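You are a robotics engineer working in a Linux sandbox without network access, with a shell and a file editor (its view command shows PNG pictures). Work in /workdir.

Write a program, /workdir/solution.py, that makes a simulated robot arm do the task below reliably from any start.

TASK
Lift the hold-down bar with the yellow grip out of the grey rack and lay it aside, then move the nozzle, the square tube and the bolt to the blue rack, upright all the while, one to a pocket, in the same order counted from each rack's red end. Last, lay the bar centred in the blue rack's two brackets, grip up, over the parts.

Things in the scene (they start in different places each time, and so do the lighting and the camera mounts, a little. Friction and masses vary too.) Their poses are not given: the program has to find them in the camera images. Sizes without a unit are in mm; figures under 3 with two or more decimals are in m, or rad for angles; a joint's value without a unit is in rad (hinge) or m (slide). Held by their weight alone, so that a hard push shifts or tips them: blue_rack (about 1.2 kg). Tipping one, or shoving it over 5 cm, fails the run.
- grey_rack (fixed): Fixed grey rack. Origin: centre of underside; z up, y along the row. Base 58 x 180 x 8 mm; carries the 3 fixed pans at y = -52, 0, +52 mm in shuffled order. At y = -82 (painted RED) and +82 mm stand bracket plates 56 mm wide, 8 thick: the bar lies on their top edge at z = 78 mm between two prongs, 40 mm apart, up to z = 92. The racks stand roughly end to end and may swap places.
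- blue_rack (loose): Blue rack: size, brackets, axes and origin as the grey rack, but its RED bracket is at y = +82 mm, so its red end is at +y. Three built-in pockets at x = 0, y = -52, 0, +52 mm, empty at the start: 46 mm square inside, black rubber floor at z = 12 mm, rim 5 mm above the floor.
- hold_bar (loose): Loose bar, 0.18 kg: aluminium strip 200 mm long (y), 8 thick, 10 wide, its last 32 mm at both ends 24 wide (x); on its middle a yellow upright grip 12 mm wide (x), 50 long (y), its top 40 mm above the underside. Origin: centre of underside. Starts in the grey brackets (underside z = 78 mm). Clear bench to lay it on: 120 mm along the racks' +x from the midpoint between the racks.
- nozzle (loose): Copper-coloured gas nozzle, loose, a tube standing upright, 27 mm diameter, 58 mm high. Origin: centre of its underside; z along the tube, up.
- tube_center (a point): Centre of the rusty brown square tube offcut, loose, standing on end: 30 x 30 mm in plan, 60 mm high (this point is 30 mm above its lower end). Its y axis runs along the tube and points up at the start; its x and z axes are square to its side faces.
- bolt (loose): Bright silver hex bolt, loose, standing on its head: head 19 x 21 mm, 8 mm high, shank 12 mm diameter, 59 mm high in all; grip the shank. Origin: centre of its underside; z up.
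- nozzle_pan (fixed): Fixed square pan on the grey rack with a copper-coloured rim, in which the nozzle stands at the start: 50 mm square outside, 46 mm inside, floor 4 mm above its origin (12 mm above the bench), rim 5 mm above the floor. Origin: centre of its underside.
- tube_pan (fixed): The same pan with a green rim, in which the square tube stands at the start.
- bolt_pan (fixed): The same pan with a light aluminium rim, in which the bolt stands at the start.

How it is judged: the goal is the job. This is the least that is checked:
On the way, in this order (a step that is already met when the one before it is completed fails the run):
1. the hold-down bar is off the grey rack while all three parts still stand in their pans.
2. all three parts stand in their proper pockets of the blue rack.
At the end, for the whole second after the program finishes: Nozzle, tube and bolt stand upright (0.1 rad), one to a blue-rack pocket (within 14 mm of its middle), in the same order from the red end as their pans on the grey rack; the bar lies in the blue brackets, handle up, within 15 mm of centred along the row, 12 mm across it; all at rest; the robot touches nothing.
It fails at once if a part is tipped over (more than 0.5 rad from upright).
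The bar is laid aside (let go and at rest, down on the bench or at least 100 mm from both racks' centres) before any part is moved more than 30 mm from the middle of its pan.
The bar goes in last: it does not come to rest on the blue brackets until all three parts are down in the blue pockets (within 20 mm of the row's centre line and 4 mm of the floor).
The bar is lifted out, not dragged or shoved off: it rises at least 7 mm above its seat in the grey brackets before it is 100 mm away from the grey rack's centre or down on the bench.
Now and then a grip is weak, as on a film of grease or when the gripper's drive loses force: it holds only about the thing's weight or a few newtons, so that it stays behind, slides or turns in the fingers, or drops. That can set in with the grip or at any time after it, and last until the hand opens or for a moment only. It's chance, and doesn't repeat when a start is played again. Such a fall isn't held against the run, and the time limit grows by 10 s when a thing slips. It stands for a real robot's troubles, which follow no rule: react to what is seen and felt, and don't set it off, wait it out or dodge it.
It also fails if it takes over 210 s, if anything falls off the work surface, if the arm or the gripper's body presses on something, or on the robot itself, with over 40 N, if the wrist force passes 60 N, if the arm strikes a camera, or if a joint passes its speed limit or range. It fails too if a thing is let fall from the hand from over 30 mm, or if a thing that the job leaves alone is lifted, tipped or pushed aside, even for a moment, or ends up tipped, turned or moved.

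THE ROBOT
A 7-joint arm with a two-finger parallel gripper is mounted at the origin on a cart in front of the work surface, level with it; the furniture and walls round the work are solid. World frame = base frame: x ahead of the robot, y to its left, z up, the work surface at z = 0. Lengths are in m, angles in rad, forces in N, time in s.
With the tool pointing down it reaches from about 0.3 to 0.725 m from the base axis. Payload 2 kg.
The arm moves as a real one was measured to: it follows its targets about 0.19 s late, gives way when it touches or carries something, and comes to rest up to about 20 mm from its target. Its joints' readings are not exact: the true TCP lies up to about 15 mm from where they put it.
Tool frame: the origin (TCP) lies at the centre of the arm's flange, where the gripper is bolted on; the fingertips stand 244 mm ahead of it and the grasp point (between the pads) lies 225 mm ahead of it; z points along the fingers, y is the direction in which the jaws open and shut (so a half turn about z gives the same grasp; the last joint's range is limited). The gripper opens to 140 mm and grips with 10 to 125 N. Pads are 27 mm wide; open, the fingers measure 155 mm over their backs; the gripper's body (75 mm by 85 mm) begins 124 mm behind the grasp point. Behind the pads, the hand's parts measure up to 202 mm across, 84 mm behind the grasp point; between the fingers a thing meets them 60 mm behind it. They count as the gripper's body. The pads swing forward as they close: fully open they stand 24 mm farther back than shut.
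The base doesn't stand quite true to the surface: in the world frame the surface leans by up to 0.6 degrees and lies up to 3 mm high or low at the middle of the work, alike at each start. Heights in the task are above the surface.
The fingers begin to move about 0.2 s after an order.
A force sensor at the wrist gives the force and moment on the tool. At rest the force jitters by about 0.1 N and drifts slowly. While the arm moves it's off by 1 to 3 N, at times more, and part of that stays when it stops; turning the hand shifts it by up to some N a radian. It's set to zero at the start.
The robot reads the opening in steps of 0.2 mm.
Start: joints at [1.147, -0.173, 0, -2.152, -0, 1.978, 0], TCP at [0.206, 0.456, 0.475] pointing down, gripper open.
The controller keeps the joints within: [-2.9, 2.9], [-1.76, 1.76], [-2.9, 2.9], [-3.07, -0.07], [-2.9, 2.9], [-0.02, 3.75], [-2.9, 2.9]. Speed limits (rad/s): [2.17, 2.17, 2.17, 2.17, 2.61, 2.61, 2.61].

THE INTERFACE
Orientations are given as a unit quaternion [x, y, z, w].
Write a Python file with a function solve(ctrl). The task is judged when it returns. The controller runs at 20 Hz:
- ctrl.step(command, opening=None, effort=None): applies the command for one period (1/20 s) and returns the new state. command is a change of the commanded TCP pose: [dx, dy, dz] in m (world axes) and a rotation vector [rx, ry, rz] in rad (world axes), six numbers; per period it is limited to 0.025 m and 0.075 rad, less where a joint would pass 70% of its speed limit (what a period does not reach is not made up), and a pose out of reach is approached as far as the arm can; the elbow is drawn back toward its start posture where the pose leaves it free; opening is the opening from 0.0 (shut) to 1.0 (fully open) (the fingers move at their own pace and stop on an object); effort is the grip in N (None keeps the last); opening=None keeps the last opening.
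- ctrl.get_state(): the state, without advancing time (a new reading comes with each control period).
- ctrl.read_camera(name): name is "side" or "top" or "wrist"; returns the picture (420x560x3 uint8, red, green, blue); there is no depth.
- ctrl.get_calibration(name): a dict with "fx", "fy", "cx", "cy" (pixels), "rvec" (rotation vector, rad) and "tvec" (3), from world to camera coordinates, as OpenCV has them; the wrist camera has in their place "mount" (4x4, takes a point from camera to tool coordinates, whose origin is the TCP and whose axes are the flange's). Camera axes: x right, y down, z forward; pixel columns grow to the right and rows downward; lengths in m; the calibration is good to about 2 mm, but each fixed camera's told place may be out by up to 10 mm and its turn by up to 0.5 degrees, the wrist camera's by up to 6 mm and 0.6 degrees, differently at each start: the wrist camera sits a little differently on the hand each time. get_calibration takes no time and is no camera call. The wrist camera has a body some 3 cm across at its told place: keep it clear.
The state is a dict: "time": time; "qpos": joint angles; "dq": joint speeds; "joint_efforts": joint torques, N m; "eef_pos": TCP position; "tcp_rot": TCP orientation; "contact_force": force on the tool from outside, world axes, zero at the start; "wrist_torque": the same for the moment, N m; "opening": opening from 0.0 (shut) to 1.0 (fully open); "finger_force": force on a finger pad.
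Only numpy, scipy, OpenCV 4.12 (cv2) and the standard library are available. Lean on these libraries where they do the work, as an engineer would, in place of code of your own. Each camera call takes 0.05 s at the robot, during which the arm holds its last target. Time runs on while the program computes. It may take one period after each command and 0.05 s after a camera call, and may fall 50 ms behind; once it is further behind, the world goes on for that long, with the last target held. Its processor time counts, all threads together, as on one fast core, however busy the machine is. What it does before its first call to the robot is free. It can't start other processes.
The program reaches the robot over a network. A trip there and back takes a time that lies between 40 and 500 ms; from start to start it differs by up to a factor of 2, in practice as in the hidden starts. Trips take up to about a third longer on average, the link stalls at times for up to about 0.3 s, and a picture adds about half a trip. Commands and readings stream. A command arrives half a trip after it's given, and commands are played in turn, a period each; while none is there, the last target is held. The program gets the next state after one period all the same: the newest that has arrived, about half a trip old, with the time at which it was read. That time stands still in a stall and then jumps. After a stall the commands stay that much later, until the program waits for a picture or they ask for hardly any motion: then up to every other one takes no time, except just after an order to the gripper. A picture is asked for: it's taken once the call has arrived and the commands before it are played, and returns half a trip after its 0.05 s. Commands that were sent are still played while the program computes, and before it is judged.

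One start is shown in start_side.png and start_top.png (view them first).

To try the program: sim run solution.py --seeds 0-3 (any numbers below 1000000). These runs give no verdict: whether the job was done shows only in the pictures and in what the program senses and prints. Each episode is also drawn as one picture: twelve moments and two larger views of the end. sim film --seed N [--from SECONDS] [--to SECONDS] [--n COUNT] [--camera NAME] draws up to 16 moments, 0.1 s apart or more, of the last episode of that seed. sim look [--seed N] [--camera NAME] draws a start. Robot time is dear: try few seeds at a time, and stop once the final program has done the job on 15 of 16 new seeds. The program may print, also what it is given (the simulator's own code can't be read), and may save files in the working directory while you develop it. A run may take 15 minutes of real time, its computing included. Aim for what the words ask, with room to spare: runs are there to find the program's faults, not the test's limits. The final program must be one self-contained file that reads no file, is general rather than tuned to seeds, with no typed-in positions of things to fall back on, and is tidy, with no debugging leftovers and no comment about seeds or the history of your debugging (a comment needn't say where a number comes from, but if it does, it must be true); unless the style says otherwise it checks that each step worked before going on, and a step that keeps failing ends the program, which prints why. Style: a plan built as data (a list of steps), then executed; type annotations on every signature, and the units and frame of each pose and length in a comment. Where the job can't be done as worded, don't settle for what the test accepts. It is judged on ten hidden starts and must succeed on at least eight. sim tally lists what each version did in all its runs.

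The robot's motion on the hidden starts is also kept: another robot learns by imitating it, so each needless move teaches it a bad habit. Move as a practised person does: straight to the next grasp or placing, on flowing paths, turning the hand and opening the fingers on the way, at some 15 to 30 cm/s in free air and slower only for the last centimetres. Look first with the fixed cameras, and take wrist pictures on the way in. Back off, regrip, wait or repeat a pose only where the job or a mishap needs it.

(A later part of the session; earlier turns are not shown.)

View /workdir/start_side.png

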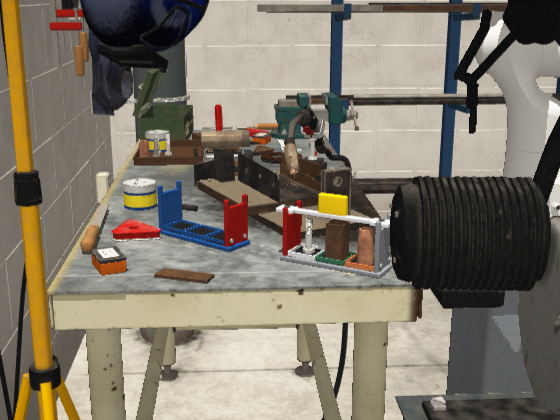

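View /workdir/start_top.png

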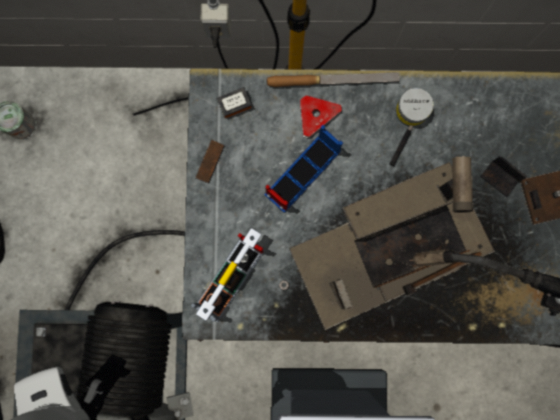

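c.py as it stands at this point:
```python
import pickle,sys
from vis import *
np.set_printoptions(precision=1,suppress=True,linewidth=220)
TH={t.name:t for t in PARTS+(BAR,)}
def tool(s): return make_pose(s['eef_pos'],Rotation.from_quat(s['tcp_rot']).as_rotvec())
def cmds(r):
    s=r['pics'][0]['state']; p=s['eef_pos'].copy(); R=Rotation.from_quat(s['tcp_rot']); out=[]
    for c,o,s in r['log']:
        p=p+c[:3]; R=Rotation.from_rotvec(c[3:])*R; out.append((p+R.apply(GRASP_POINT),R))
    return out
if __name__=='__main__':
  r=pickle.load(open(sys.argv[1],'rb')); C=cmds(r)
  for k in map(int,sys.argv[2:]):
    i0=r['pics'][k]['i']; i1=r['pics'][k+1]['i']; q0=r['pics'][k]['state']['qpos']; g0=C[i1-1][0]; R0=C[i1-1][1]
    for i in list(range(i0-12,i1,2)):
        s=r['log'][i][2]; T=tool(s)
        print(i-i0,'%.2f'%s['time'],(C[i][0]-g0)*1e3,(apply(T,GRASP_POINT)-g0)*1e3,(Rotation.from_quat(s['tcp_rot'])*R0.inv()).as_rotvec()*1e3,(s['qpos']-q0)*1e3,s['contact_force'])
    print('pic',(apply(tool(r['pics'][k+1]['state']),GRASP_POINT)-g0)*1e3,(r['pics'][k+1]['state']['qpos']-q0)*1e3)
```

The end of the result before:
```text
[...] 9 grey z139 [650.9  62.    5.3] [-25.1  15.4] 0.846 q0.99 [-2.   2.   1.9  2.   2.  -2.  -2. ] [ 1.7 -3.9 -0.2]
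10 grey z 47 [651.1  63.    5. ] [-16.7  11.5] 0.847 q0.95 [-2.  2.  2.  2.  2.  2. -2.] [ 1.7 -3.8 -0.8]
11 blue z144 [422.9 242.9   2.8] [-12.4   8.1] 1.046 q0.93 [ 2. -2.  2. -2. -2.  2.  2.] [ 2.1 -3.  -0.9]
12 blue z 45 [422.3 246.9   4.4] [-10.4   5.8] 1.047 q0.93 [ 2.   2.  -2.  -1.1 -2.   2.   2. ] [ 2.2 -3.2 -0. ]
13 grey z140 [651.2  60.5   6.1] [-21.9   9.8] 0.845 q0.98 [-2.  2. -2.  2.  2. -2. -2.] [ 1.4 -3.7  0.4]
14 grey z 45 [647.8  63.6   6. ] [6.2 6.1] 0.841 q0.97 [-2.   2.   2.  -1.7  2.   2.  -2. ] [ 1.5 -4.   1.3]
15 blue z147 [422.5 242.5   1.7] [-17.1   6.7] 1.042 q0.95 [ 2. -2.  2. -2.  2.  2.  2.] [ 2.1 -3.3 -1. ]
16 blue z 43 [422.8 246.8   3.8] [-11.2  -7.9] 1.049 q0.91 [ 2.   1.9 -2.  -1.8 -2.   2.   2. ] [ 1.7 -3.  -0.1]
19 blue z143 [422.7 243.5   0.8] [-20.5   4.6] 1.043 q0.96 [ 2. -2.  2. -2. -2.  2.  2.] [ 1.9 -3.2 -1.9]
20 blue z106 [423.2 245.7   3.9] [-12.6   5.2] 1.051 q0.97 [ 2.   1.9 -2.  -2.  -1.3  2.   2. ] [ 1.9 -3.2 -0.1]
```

```bash
cd /workdir; cat > k.py <<'E'
from c import *
import glob
DH=[(0,.333,0),(0,0,-1),(0,.316,1),(.0825,0,1),(-.0825,.384,-1),(0,0,1),(.088,.107,1)]
def fk(q):
    T=np.eye(4); ax=[];o=[]
    for (a,d,al),t in zip(DH,q):
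        T=T@make_pose((a,0,0),(al*np.pi/2,0,0))@make_pose((0,0,d),(0,0,t)); ax.append(T[:3,2]); o.append(T[:3,3])
    ax=np.array(ax);o=np.array(o); g=apply(T,GRASP_POINT)
    return T,np.vstack([np.cross(ax,g-o).T,ax.T])
def ik(q,p,R):
    q=q.copy()
    for _ in range(4):
        T,J=fk(q); q+=np.linalg.pinv(J)@np.r_[p-apply(T,GRASP_POINT),(R*Rotation.from_matrix(T[:3,:3]).inv()).as_rotvec()]
    return q
if __name__=='__main__':
  for f in sys.argv[1:]:
    r=pickle.load(open(f,'rb')); C=cmds(r); s=r['log'][100][2]
    print(np.abs(fk(s['qpos'])[0]-tool(s)).max())
    Q=np.array([l[2]['qpos'] for l in r['log']]);V=np.array([l[2]['dq'] for l in r['log']]); t=np.array([l[2]['time'] for l in r['log']])
    print('pic dt',np.array([p['state']['time']-r['log'][p['i']-1][2]['time'] for p in r['pics'][1:]])*1e3)
    QC=np.array([ik(Q[min(i+8,len(Q)-1)],*C[i]) for i in range(len(C))])
    ok=np.ones(len(Q),bool)
    for p in r['pics']: ok[max(p['i']-1,0):p['i']+12]=False
    ok&=np.array([abs(l[2]['contact_force'][2])<3 for l in r['log']])
    A=np.gradient(V,axis=0)/.05
    for d in range(4,11):
        E=np.roll(QC,d,0)-Q; out=[]
        for j in range(7):
            m=ok&(abs(V[:,j])>.02); X=np.c_[np.sign(V[m,j]),V[m,j],A[m,j],np.ones(m.sum())]; w=np.linalg.lstsq(X,E[m,j],rcond=None)[0]
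            out.append('%4.1f %4.0f %4.1f %4.1f|%4.1f'%(*(w*1e3),np.std(X@w-E[m,j])*1e3))
        print(d,' || '.join(out))
    for p in r['pics'][1:]:
        print(p['frame'],(ik(p['state']['qpos'],*C[p['i']-1])-p['state']['qpos'])*1e3,p['state']['dq']*1e3,p['state']['qpos'].round(1))
E
python3 k.py data/r5009780650.pkl data/r5015239857.pkl
```

```text
3.3997961679965716e-05
pic dt [450.  450.  450.  450.  458.3 458.3 450.  458.3 450.  441.7 450.  441.7 441.7 433.3 458.3 441.7 441.7 458.4 450.  450. ]
4 11.2  203 25.4 -3.3| 6.0 || 15.8  248 37.6 -9.9|26.6 ||  5.2  197 21.5  0.7| 7.0 ||  9.7  305 43.3  0.8|22.5 || 20.6  185 16.7  3.8| 6.2 || 31.8  184 22.8 -9.2|13.6 || 31.4  228 25.4  0.5| 8.4
5 10.4  162 18.0 -2.4| 5.6 || 11.6  229 30.1 -9.6|20.6 ||  4.3  160 13.5  0.8| 6.0 ||  7.3  274 30.9  1.0|18.0 || 21.6  140 10.7  4.0| 5.5 || 29.7  163 17.1 -9.4|10.9 || 30.6  188 16.0  0.3| 6.7
6  9.3  120 12.0 -1.7| 5.3 ||  7.9  203 22.4 -9.4|16.4 ||  3.7  119  6.3  0.7| 5.4 ||  5.3  237 19.5  1.1|15.7 || 22.5   90  4.6  4.3| 5.0 || 27.9  134 11.2 -9.6| 9.2 || 29.9  144  8.0  0.2| 6.1
7  7.9   77  7.8 -1.0| 4.8 ||  4.9  171 15.0 -9.2|13.8 ||  3.2   74  0.5  0.7| 4.7 ||  3.6  196  9.8  1.1|14.8 || 23.2   37 -1.2  4.4| 4.3 || 26.7   97  5.5 -9.8| 8.3 || 29.1   98  1.6  0.2| 6.0
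8  7.5   31  4.5 -0.7| 5.0 ||  2.5  133  8.5 -9.0|12.6 ||  3.2   25 -2.8  0.7| 4.6 ||  2.0  150  2.2  1.0|14.5 || 23.1  -11 -5.2  4.3| 3.9 || 25.9   52  0.8 -10.0| 8.0 || 28.2   50 -3.1  0.3| 6.1
9  7.0  -17  3.2 -0.5| 5.1 ||  0.7   90  3.5 -8.7|12.1 ||  3.3  -26 -3.5  0.6| 4.5 ||  0.5  101 -2.9  1.0|14.5 || 22.5  -55 -8.0  4.0| 3.5 || 25.2    2 -2.5 -10.1| 8.2 || 27.0    2 -5.7  0.5| 6.6
10  6.4  -64  4.0 -0.3| 5.3 || -0.8   44  0.5 -8.5|11.9 ||  3.5  -76 -1.8  0.6| 4.3 || -0.7   50 -5.3  1.0|14.6 || 21.4  -97 -9.8  3.7| 3.3 || 24.1  -50 -3.7 -10.2| 8.9 || 25.4  -46 -6.3  0.9| 7.3
grey [ -2.9  15.2   0.   36.2  14.2 -39.3  16.9] [-41.6   0.8  46.4   7.3  -0.2  -5.   13.6] [ 0.4  0.3 -0.3 -1.8  0.1  2.1  0.5]
grip [ 0.4 -6.6 -0.9  5.4  8.5  0.1 16.3] [-36.7  -6.3  39.3   0.5 -15.5  -0.8   0.7] [ 0.3  0.4 -0.2 -1.8  0.1  2.2  0.5]
bench [  3.7  11.3  -7.   40.4 -10.8 -40.5  24. ] [-1.3  4.1  2.9  9.7 -5.1 -3.7  1.1] [ 0.5  0.4 -0.  -1.7  0.   2.1  1. ]
bench [  6.6 -11.1  -6.5 -15.9  -4.6  17.7  20.2] [ 4.7  0.6  3.1 -0.1 -0.7  0.4  1.6] [ 0.5  0.5 -0.  -1.8  0.   2.3  1. ]
grey [-10.1  16.3   9.4  39.7  18.2 -39.6 -25.5] [-2.6  0.6  4.5  7.1  2.3 -4.2 -0.1] [ 0.2  0.5 -0.1 -1.6  0.   2.1  0.6]
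grip [-15.6 -13.4  14.6  -8.2  21.5   6.7 -31.4] [-6.9 -1.1  8.2  2.4 -0.8  3.2 -1.4] [ 0.1  0.6 -0.1 -1.6  0.   2.2  0.5]
blue [  1.5 -27.3   0.9 -22.4  17.2  18.7  17.1] [ 1.7  0.5 -5.7 -2.4 -1.1  2.7 -1. ] [ 0.5 -0.1  0.2 -2.3  0.   2.2  1.2]
blue [  5.2  12.7  -1.8  12.8 -20.7  12.8  32.2] [ 16.1   1.6 -12.2   0.    4.1   3.9   1.2] [ 0.6  0.1  0.1 -2.4 -0.   2.5  1.3]
grey [-11.1  14.2   7.4  36.5  23.5 -39.7 -30.2] [  0.4  -0.8  15.5  11.    2.8 -13.3  -0.4] [ 0.3  0.3 -0.1 -1.8  0.   2.2  0.6]
grip [-14.1  -8.4  11.9   0.9  20.5   2.5 -31.8] [-13.   -2.6  14.2   4.2   1.9   2.9  -0.1] [ 0.2  0.5 -0.1 -1.8  0.   2.3  0.4]
blue [  0.4 -29.2   0.6 -21.3 -10.7  17.   27.4] [ 0.1 -3.1 -2.  -0.2  2.1  2.3  8. ] [ 0.4 -0.   0.1 -2.2  0.   2.2  1.1]
blue [  6.   12.3  -3.3  13.  -18.5  11.9  32.7] [ 7.   1.8 -8.9 -1.  -0.7  0.8 -1.4] [ 0.5  0.1  0.1 -2.4 -0.   2.5  1.2]
grey [ -7.   12.4   4.9  33.   23.7 -38.5 -31.1] [ 1.4 -0.6  6.2 12.3  1.  -9.5  0.6] [ 0.3  0.2 -0.1 -2.   0.   2.2  0.7]
grip [-13.7  -7.2  10.9   2.9  24.4   2.5 -34.2] [-14.1   2.8   9.2   4.8   4.8  -1.1   0.3] [ 0.2  0.4 -0.1 -2.   0.   2.4  0.6]
blue [  0.5 -26.6  -1.3 -23.1 -12.1  17.8  26.7] [-2.   1.6 -4.6 -7.5  0.2  7.8  0.3] [ 0.4  0.   0.1 -2.2  0.   2.2  1.1]
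blue [  7.3   8.9  -4.5   8.8 -18.9  12.9  32.9] [ 5.2  0.8 -7.5  1.2 -2.5 -1.1  1.3] [ 0.4  0.2  0.  -2.3 -0.   2.5  1.1]
bench [ -2.6   8.4  -0.3  35.6  -7.5 -41.4 -20. ] [ -1.1   2.3   0.5  42.1  -2.3 -39.2  -3.7] [ 0.4  0.4  0.  -1.7 -0.   2.1  1. ]
grip [ -6.8  -7.8   1.6  -4.9  -3.    0.9 -22.4] [ 2.2 -2.7  1.2 -1.9  1.6  9.4 -3.1] [ 0.4  0.6  0.  -1.7 -0.   2.3  1. ]
blue [ -0.  -24.7   0.2 -18.6   2.4  18.6  21.6] [  1.5  -1.4   3.3 -19.    0.7  23.9  -1.5] [ 0.5 -0.   0.  -2.2 -0.   2.2  1.2]
blue [ 2.   1.8  1.9 -0.1 10.6 15.9 19.8] [ 3.1 -2.8 -3.7  2.7 -0.7  0.4  0.4] [ 0.5  0.   0.  -2.3 -0.   2.4  1.2]
3.3996352741150204e-05
pic dt [575.  575.  575.  566.6 575.  566.7 575.  583.3 575.  575.  750.  566.7 583.3 575.  566.7 566.7 566.7 583.3 583.3 583.4]
4 13.1  265 32.7 -2.6|13.0 || 11.3  331 49.9 -10.4|46.1 ||  7.6  277 22.0  0.9|11.9 ||  3.4  391 57.3  1.9|42.9 || 18.7  303 23.9  3.3| 5.8 || 41.2  195 31.5 -8.5|23.8 || 32.5  291 27.9  2.0|14.6
5 11.7  228 26.3 -1.5|11.8 ||  8.8  309 42.8 -10.4|37.1 ||  6.2  243 14.2  0.8|10.4 ||  2.6  360 45.7  1.4|34.0 || 20.3  254 18.8  3.7| 5.1 || 37.9  188 26.8 -8.7|19.0 || 32.6  251 21.0  1.2|12.5
6  9.7  190 21.3 -0.7|10.6 ||  6.4  282 35.1 -10.3|29.4 ||  5.0  205  7.1  0.6| 9.3 ||  1.9  324 34.4  1.0|27.2 || 22.2  198 13.3  4.2| 4.5 || 34.7  174 21.3 -8.9|14.7 || 32.4  210 14.7  0.5|10.8
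7  7.5  150 17.6  0.1| 9.2 ||  4.1  252 27.2 -10.1|23.4 ||  4.1  163  1.1  0.4| 8.5 ||  1.3  283 23.7  0.6|22.5 || 24.1  136  7.4  4.9| 3.9 || 32.0  152 15.3 -9.1|11.5 || 31.8  167  9.1 -0.1| 9.6
8  6.6  107 14.0  0.4| 8.8 ||  2.0  217 19.4 -9.8|19.0 ||  3.8  115 -3.8  0.2| 8.1 ||  0.5  240 14.3  0.2|19.7 || 24.7   81  2.6  5.0| 4.1 || 29.9  121  9.2 -9.2| 9.6 || 31.1  123  4.3 -0.4| 8.7
9  5.8   62 11.8  0.7| 8.4 ||  0.3  177 12.3 -9.5|16.3 ||  3.7   63 -6.6  0.0| 7.9 || -0.5  193  6.4 -0.0|18.2 || 24.9   26 -1.9  5.1| 4.3 || 28.5   82  3.5 -9.3| 8.8 || 30.1   78  0.5 -0.6| 8.2
10  5.0   16 11.0  0.9| 8.1 || -1.2  134  6.3 -9.1|14.8 ||  3.7   11 -7.1 -0.2| 7.7 || -1.8  145  0.6 -0.1|17.5 || 24.8  -29 -5.8  5.2| 4.4 || 27.4   36 -1.0 -9.3| 8.8 || 28.9   33 -2.2 -0.6| 7.9
grey [ -3.9  16.1   0.2  37.8  13.5 -39.   17. ] [-26.1   1.   31.    6.6   0.1  -4.9   8.4] [ 0.4  0.3 -0.3 -1.7  0.1  2.1  0.8]
grip [ 1.3 -9.9 -1.7 -0.1  6.5  2.6 16.9] [-26.3   2.1  26.3  -0.7   1.   -0.6   0.6] [ 0.3  0.4 -0.2 -1.7  0.1  2.1  0.8]
bench [  3.4  11.   -6.6  38.7 -10.5 -39.   21.4] [-0.5 -1.9 -0.6  1.8 -1.2 -3.8  4.4] [ 0.4  0.4 -0.  -1.7  0.   2.1  1. ]
bench [  7.1  -7.4  -5.6 -18.2  -4.1  39.3  20.6] [-1.   2.4  0.5 -0.1  2.9  2.7 -1.8] [ 0.4  0.5 -0.  -1.8  0.   2.3  1. ]
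grey [-10.9  16.3   9.6  39.5  19.1 -38.6 -23.8] [-1.4 -1.   2.2  9.9  1.3 -5.2  0.1] [ 0.1  0.5 -0.1 -1.6  0.   2.1  0.8]
grip [-15.7 -10.9  14.5  -3.8  20.8   3.8 -31.3] [-5.7 -2.8  8.7  0.9 -1.5 -0.8 -0.7] [ 0.1  0.6 -0.1 -1.6  0.   2.2  0.8]
blue [  2.5 -29.2   1.  -18.9  16.9  15.8  16.5] [ 3.6 -1.8 -8.7 -0.9  2.4  3.4 -1.7] [ 0.4 -0.1  0.2 -2.4  0.   2.2  1.1]
blue [  2.4  16.2   0.7  16.6 -20.8  10.7  32.5] [11.7  1.3 -5.5  2.4 -0.2  3.6 -1.7] [ 0.5  0.   0.1 -2.5  0.   2.6  1.1]
grey [-12.5  14.3   7.8  36.2  23.9 -38.3 -28.3] [  0.   -0.2   9.8  10.8  -0.6 -10.2  -0.7] [ 0.2  0.4 -0.1 -1.8  0.   2.2  0.8]
grip [-14.4  -4.7  12.    4.6  19.7   1.2 -31.2] [-8.7 -3.3  5.4  3.   0.8  0.1  0.1] [ 0.2  0.5 -0.1 -1.8  0.   2.3  0.8]
blue [ -0.1 -25.3   1.  -20.8   0.5  17.4  20.1] [-1.8  1.5 -4.3 -5.7  0.4  7.6 -2.9] [ 0.4 -0.1  0.1 -2.3  0.   2.2  1. ]
blue [  4.3  11.8  -1.3  11.  -21.   12.4  33.7] [ 8.3  2.6 -8.3 -0.2  1.4  0.2  1.5] [ 0.4  0.1  0.1 -2.5  0.   2.5  1. ]
grey [ -8.5  12.2   6.2  32.9  24.9 -37.3 -28.4] [-0.9  0.8 -1.5 11.2 -1.2 -8.9 -3.8] [ 0.3  0.3 -0.1 -1.9  0.   2.2  0.9]
grip [-14.6  -7.   12.5   2.4  24.6   3.9 -34.1] [-5.7  5.   6.1 -0.  -3.1  2.5  2.4] [ 0.2  0.4 -0.1 -1.9  0.   2.3  0.9]
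blue [ -0.4 -25.2  -0.5 -21.5  -6.2  17.2  20.2] [  0.5   0.3  -1.9 -10.1   3.8   9.   -2.2] [ 0.4  0.   0.1 -2.2  0.   2.2  0.9]
blue [  6.7  10.6  -3.8  10.2 -19.8  12.   33.1] [ 5.8  0.4 -7.4 -3.3  0.2 -2.8  0.7] [ 0.4  0.1  0.1 -2.4 -0.   2.5  1. ]
bench [  4.4   8.6  -3.6  34.9  -2.3 -40.6  24.2] [  2.6   0.5  -0.5  43.8   0.5 -39.3   2.4] [ 0.4  0.4  0.  -1.8 -0.   2.1  1. ]
grip [ 3.  -7.2 -4.  -1.6  2.7  7.5 20. ] [ 0.6 -2.8 -1.2 -0.8  4.3 -2.4 -1.1] [ 0.4  0.5  0.  -1.8 -0.   2.3  1. ]
blue [  0.7 -24.5   1.3 -16.6   7.   16.5  18.8] [ 0.9 -0.5  0.5 -7.3  1.4  9.2  0.4] [ 0.5 -0.1  0.1 -2.3 -0.   2.2  1.1]
blue [ 2.1  0.7  2.1 -4.5 11.8 18.7 18. ] [ 5.6 -2.8 -3.1  1.  -2.1 -0.6  2.9] [ 0.5 -0.   0.  -2.4 -0.   2.4  1.1]
```

```bash
cd /workdir; cat > k2.py <<'E'
from k import *
np.set_printoptions(precision=2,suppress=True,linewidth=220)
Kq=np.diag([40,30,50,25,35,25,10.]);Kx=np.diag([750,750,750,15,15,15.])
def Jf(q):
    T,J=fk(q); J=J.copy(); J[:3]-=np.cross(J[3:].T,T[:3,:3]@GRASP_POINT).T; return J
for f in sys.argv[1:]:
    r=pickle.load(open(f,'rb')); C=cmds(r)
    for p in r['pics'][1:]:
        q=p['state']['qpos']; e=ik(q,*C[p['i']-1])-q; J=Jf(q)
        Q=np.array([l[2]['qpos'] for l in r['log'][:p['i']]]+[q]); b=np.zeros(7)
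        for d in np.diff(Q,axis=0): b=np.clip(b+d,-.004,.004)
        print('%5s'%p['frame'],(Kq+J.T@Kx@J)@e,b*250,(apply(tool(p['state']),GRASP_POINT)-C[p['i']-1][0])*1e3)
E
python3 k2.py data/r5009780650.pkl
```

```text
 grey [-0.31 -0.96 -0.25  2.89  0.82 -0.58  0.54] [-1.    1.    1.    1.    1.    0.64  1.  ] [-0.5  -2.82 -4.06]
 grip [-0.22 -3.48 -0.43  2.77  0.59  0.72  0.48] [-1.    0.95  1.    1.    1.    1.    1.  ] [-3.89 -2.46 -6.48]
bench [-1.05 -3.14 -1.55  4.41 -0.43 -0.24  0.54] [ 1.  1.  1.  1. -1. -1.  1.] [-4.23  2.97 -7.71]
bench [ 0.16 -1.49 -0.48  0.01 -0.07  0.61  0.44] [ 0.43  0.97  1.   -1.   -1.    1.    1.  ] [-1.24  0.75 -2.18]
 grey [-0.06 -1.03  0.86  2.83  0.77 -0.6  -0.49] [-1.    1.   -0.4   1.   -0.42 -1.   -1.  ] [-0.74 -4.72 -3.52]
 grip [-1.06 -3.58  0.48  1.76  0.9   0.66 -0.54] [-1.    0.91  1.   -1.    1.    1.   -1.  ] [-1.55 -4.64 -5.88]
 blue [ 0.36 -3.23  0.31  0.39  0.98  0.72  0.55] [ 1. -1.  1. -1.  1.  1.  1.] [ 2.25 -2.9  -5.09]
 blue [ 0.73 -0.    0.42  1.93 -0.68  0.93  0.5 ] [ 1.    1.   -1.   -0.75 -1.    1.    1.  ] [-6.81 -4.66  0.23]
 grey [-0.71 -1.08  0.16  2.93  0.92 -0.58 -0.51] [-1.   1.  -0.3  1.   1.  -1.  -1. ] [-0.73 -3.96 -3.8 ]
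 grip [-1.05 -3.29  0.19  2.29  0.79  0.7  -0.54] [-1.    0.9   1.   -0.11  1.    1.   -1.  ] [-3.31 -3.75 -5.81]
 blue [-0.2  -4.18 -0.19  1.11 -0.33  0.84  0.57] [ 1.   -1.    1.   -1.    0.99  1.    1.  ] [-1.56  2.   -6.96]
 blue [ 0.58  0.    0.17  1.89 -0.57  0.89  0.55] [ 1.    1.   -1.   -0.74 -1.    1.    1.  ] [-7.27 -3.65  0.21]
 grey [-0.18 -1.02  0.37  2.89  0.9  -0.57 -0.53] [-1.    1.   -0.99  1.    1.   -1.   -1.  ] [-0.24 -4.19 -3.8 ]
 grip [-1.02 -3.03  0.13  2.39  0.93  0.74 -0.54] [-1.    0.99  1.    0.21  1.    1.   -1.  ] [-3.89 -4.07 -5.6 ]
 blue [-0.64 -3.57 -0.72  0.52 -0.41  0.69  0.57] [ 1. -1.  1. -1.  1.  1.  1.] [-1.    3.47 -5.43]
 blue [ 0.67 -0.07  0.13  1.45 -0.6   0.83  0.56] [ 1.    1.   -1.   -0.78 -1.    1.    1.  ] [-6.63 -2.14  0.11]
bench [-0.9  -2.97 -0.76  3.91 -0.59 -0.43 -0.52] [ 0.99  1.   -1.    1.   -1.   -1.   -1.  ] [-2.43  3.07 -7.13]
 grip [-1.77 -1.83 -1.31  0.78 -0.37  0.22 -0.51] [ 1.    0.8  -1.   -0.65 -1.    1.   -1.  ] [-1.66  3.52 -3.14]
 blue [-0.25 -3.64 -0.24  1.1   0.3   0.9   0.56] [ 1. -1.  1. -1. -1.  1.  1.] [-0.94 -1.14 -6.03]
 blue [ 0.53 -0.34  0.55  0.76  0.72  0.77  0.55] [ 1.    1.   -1.   -1.   -0.99  1.    1.  ] [-2.07 -5.76 -0.49]
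```

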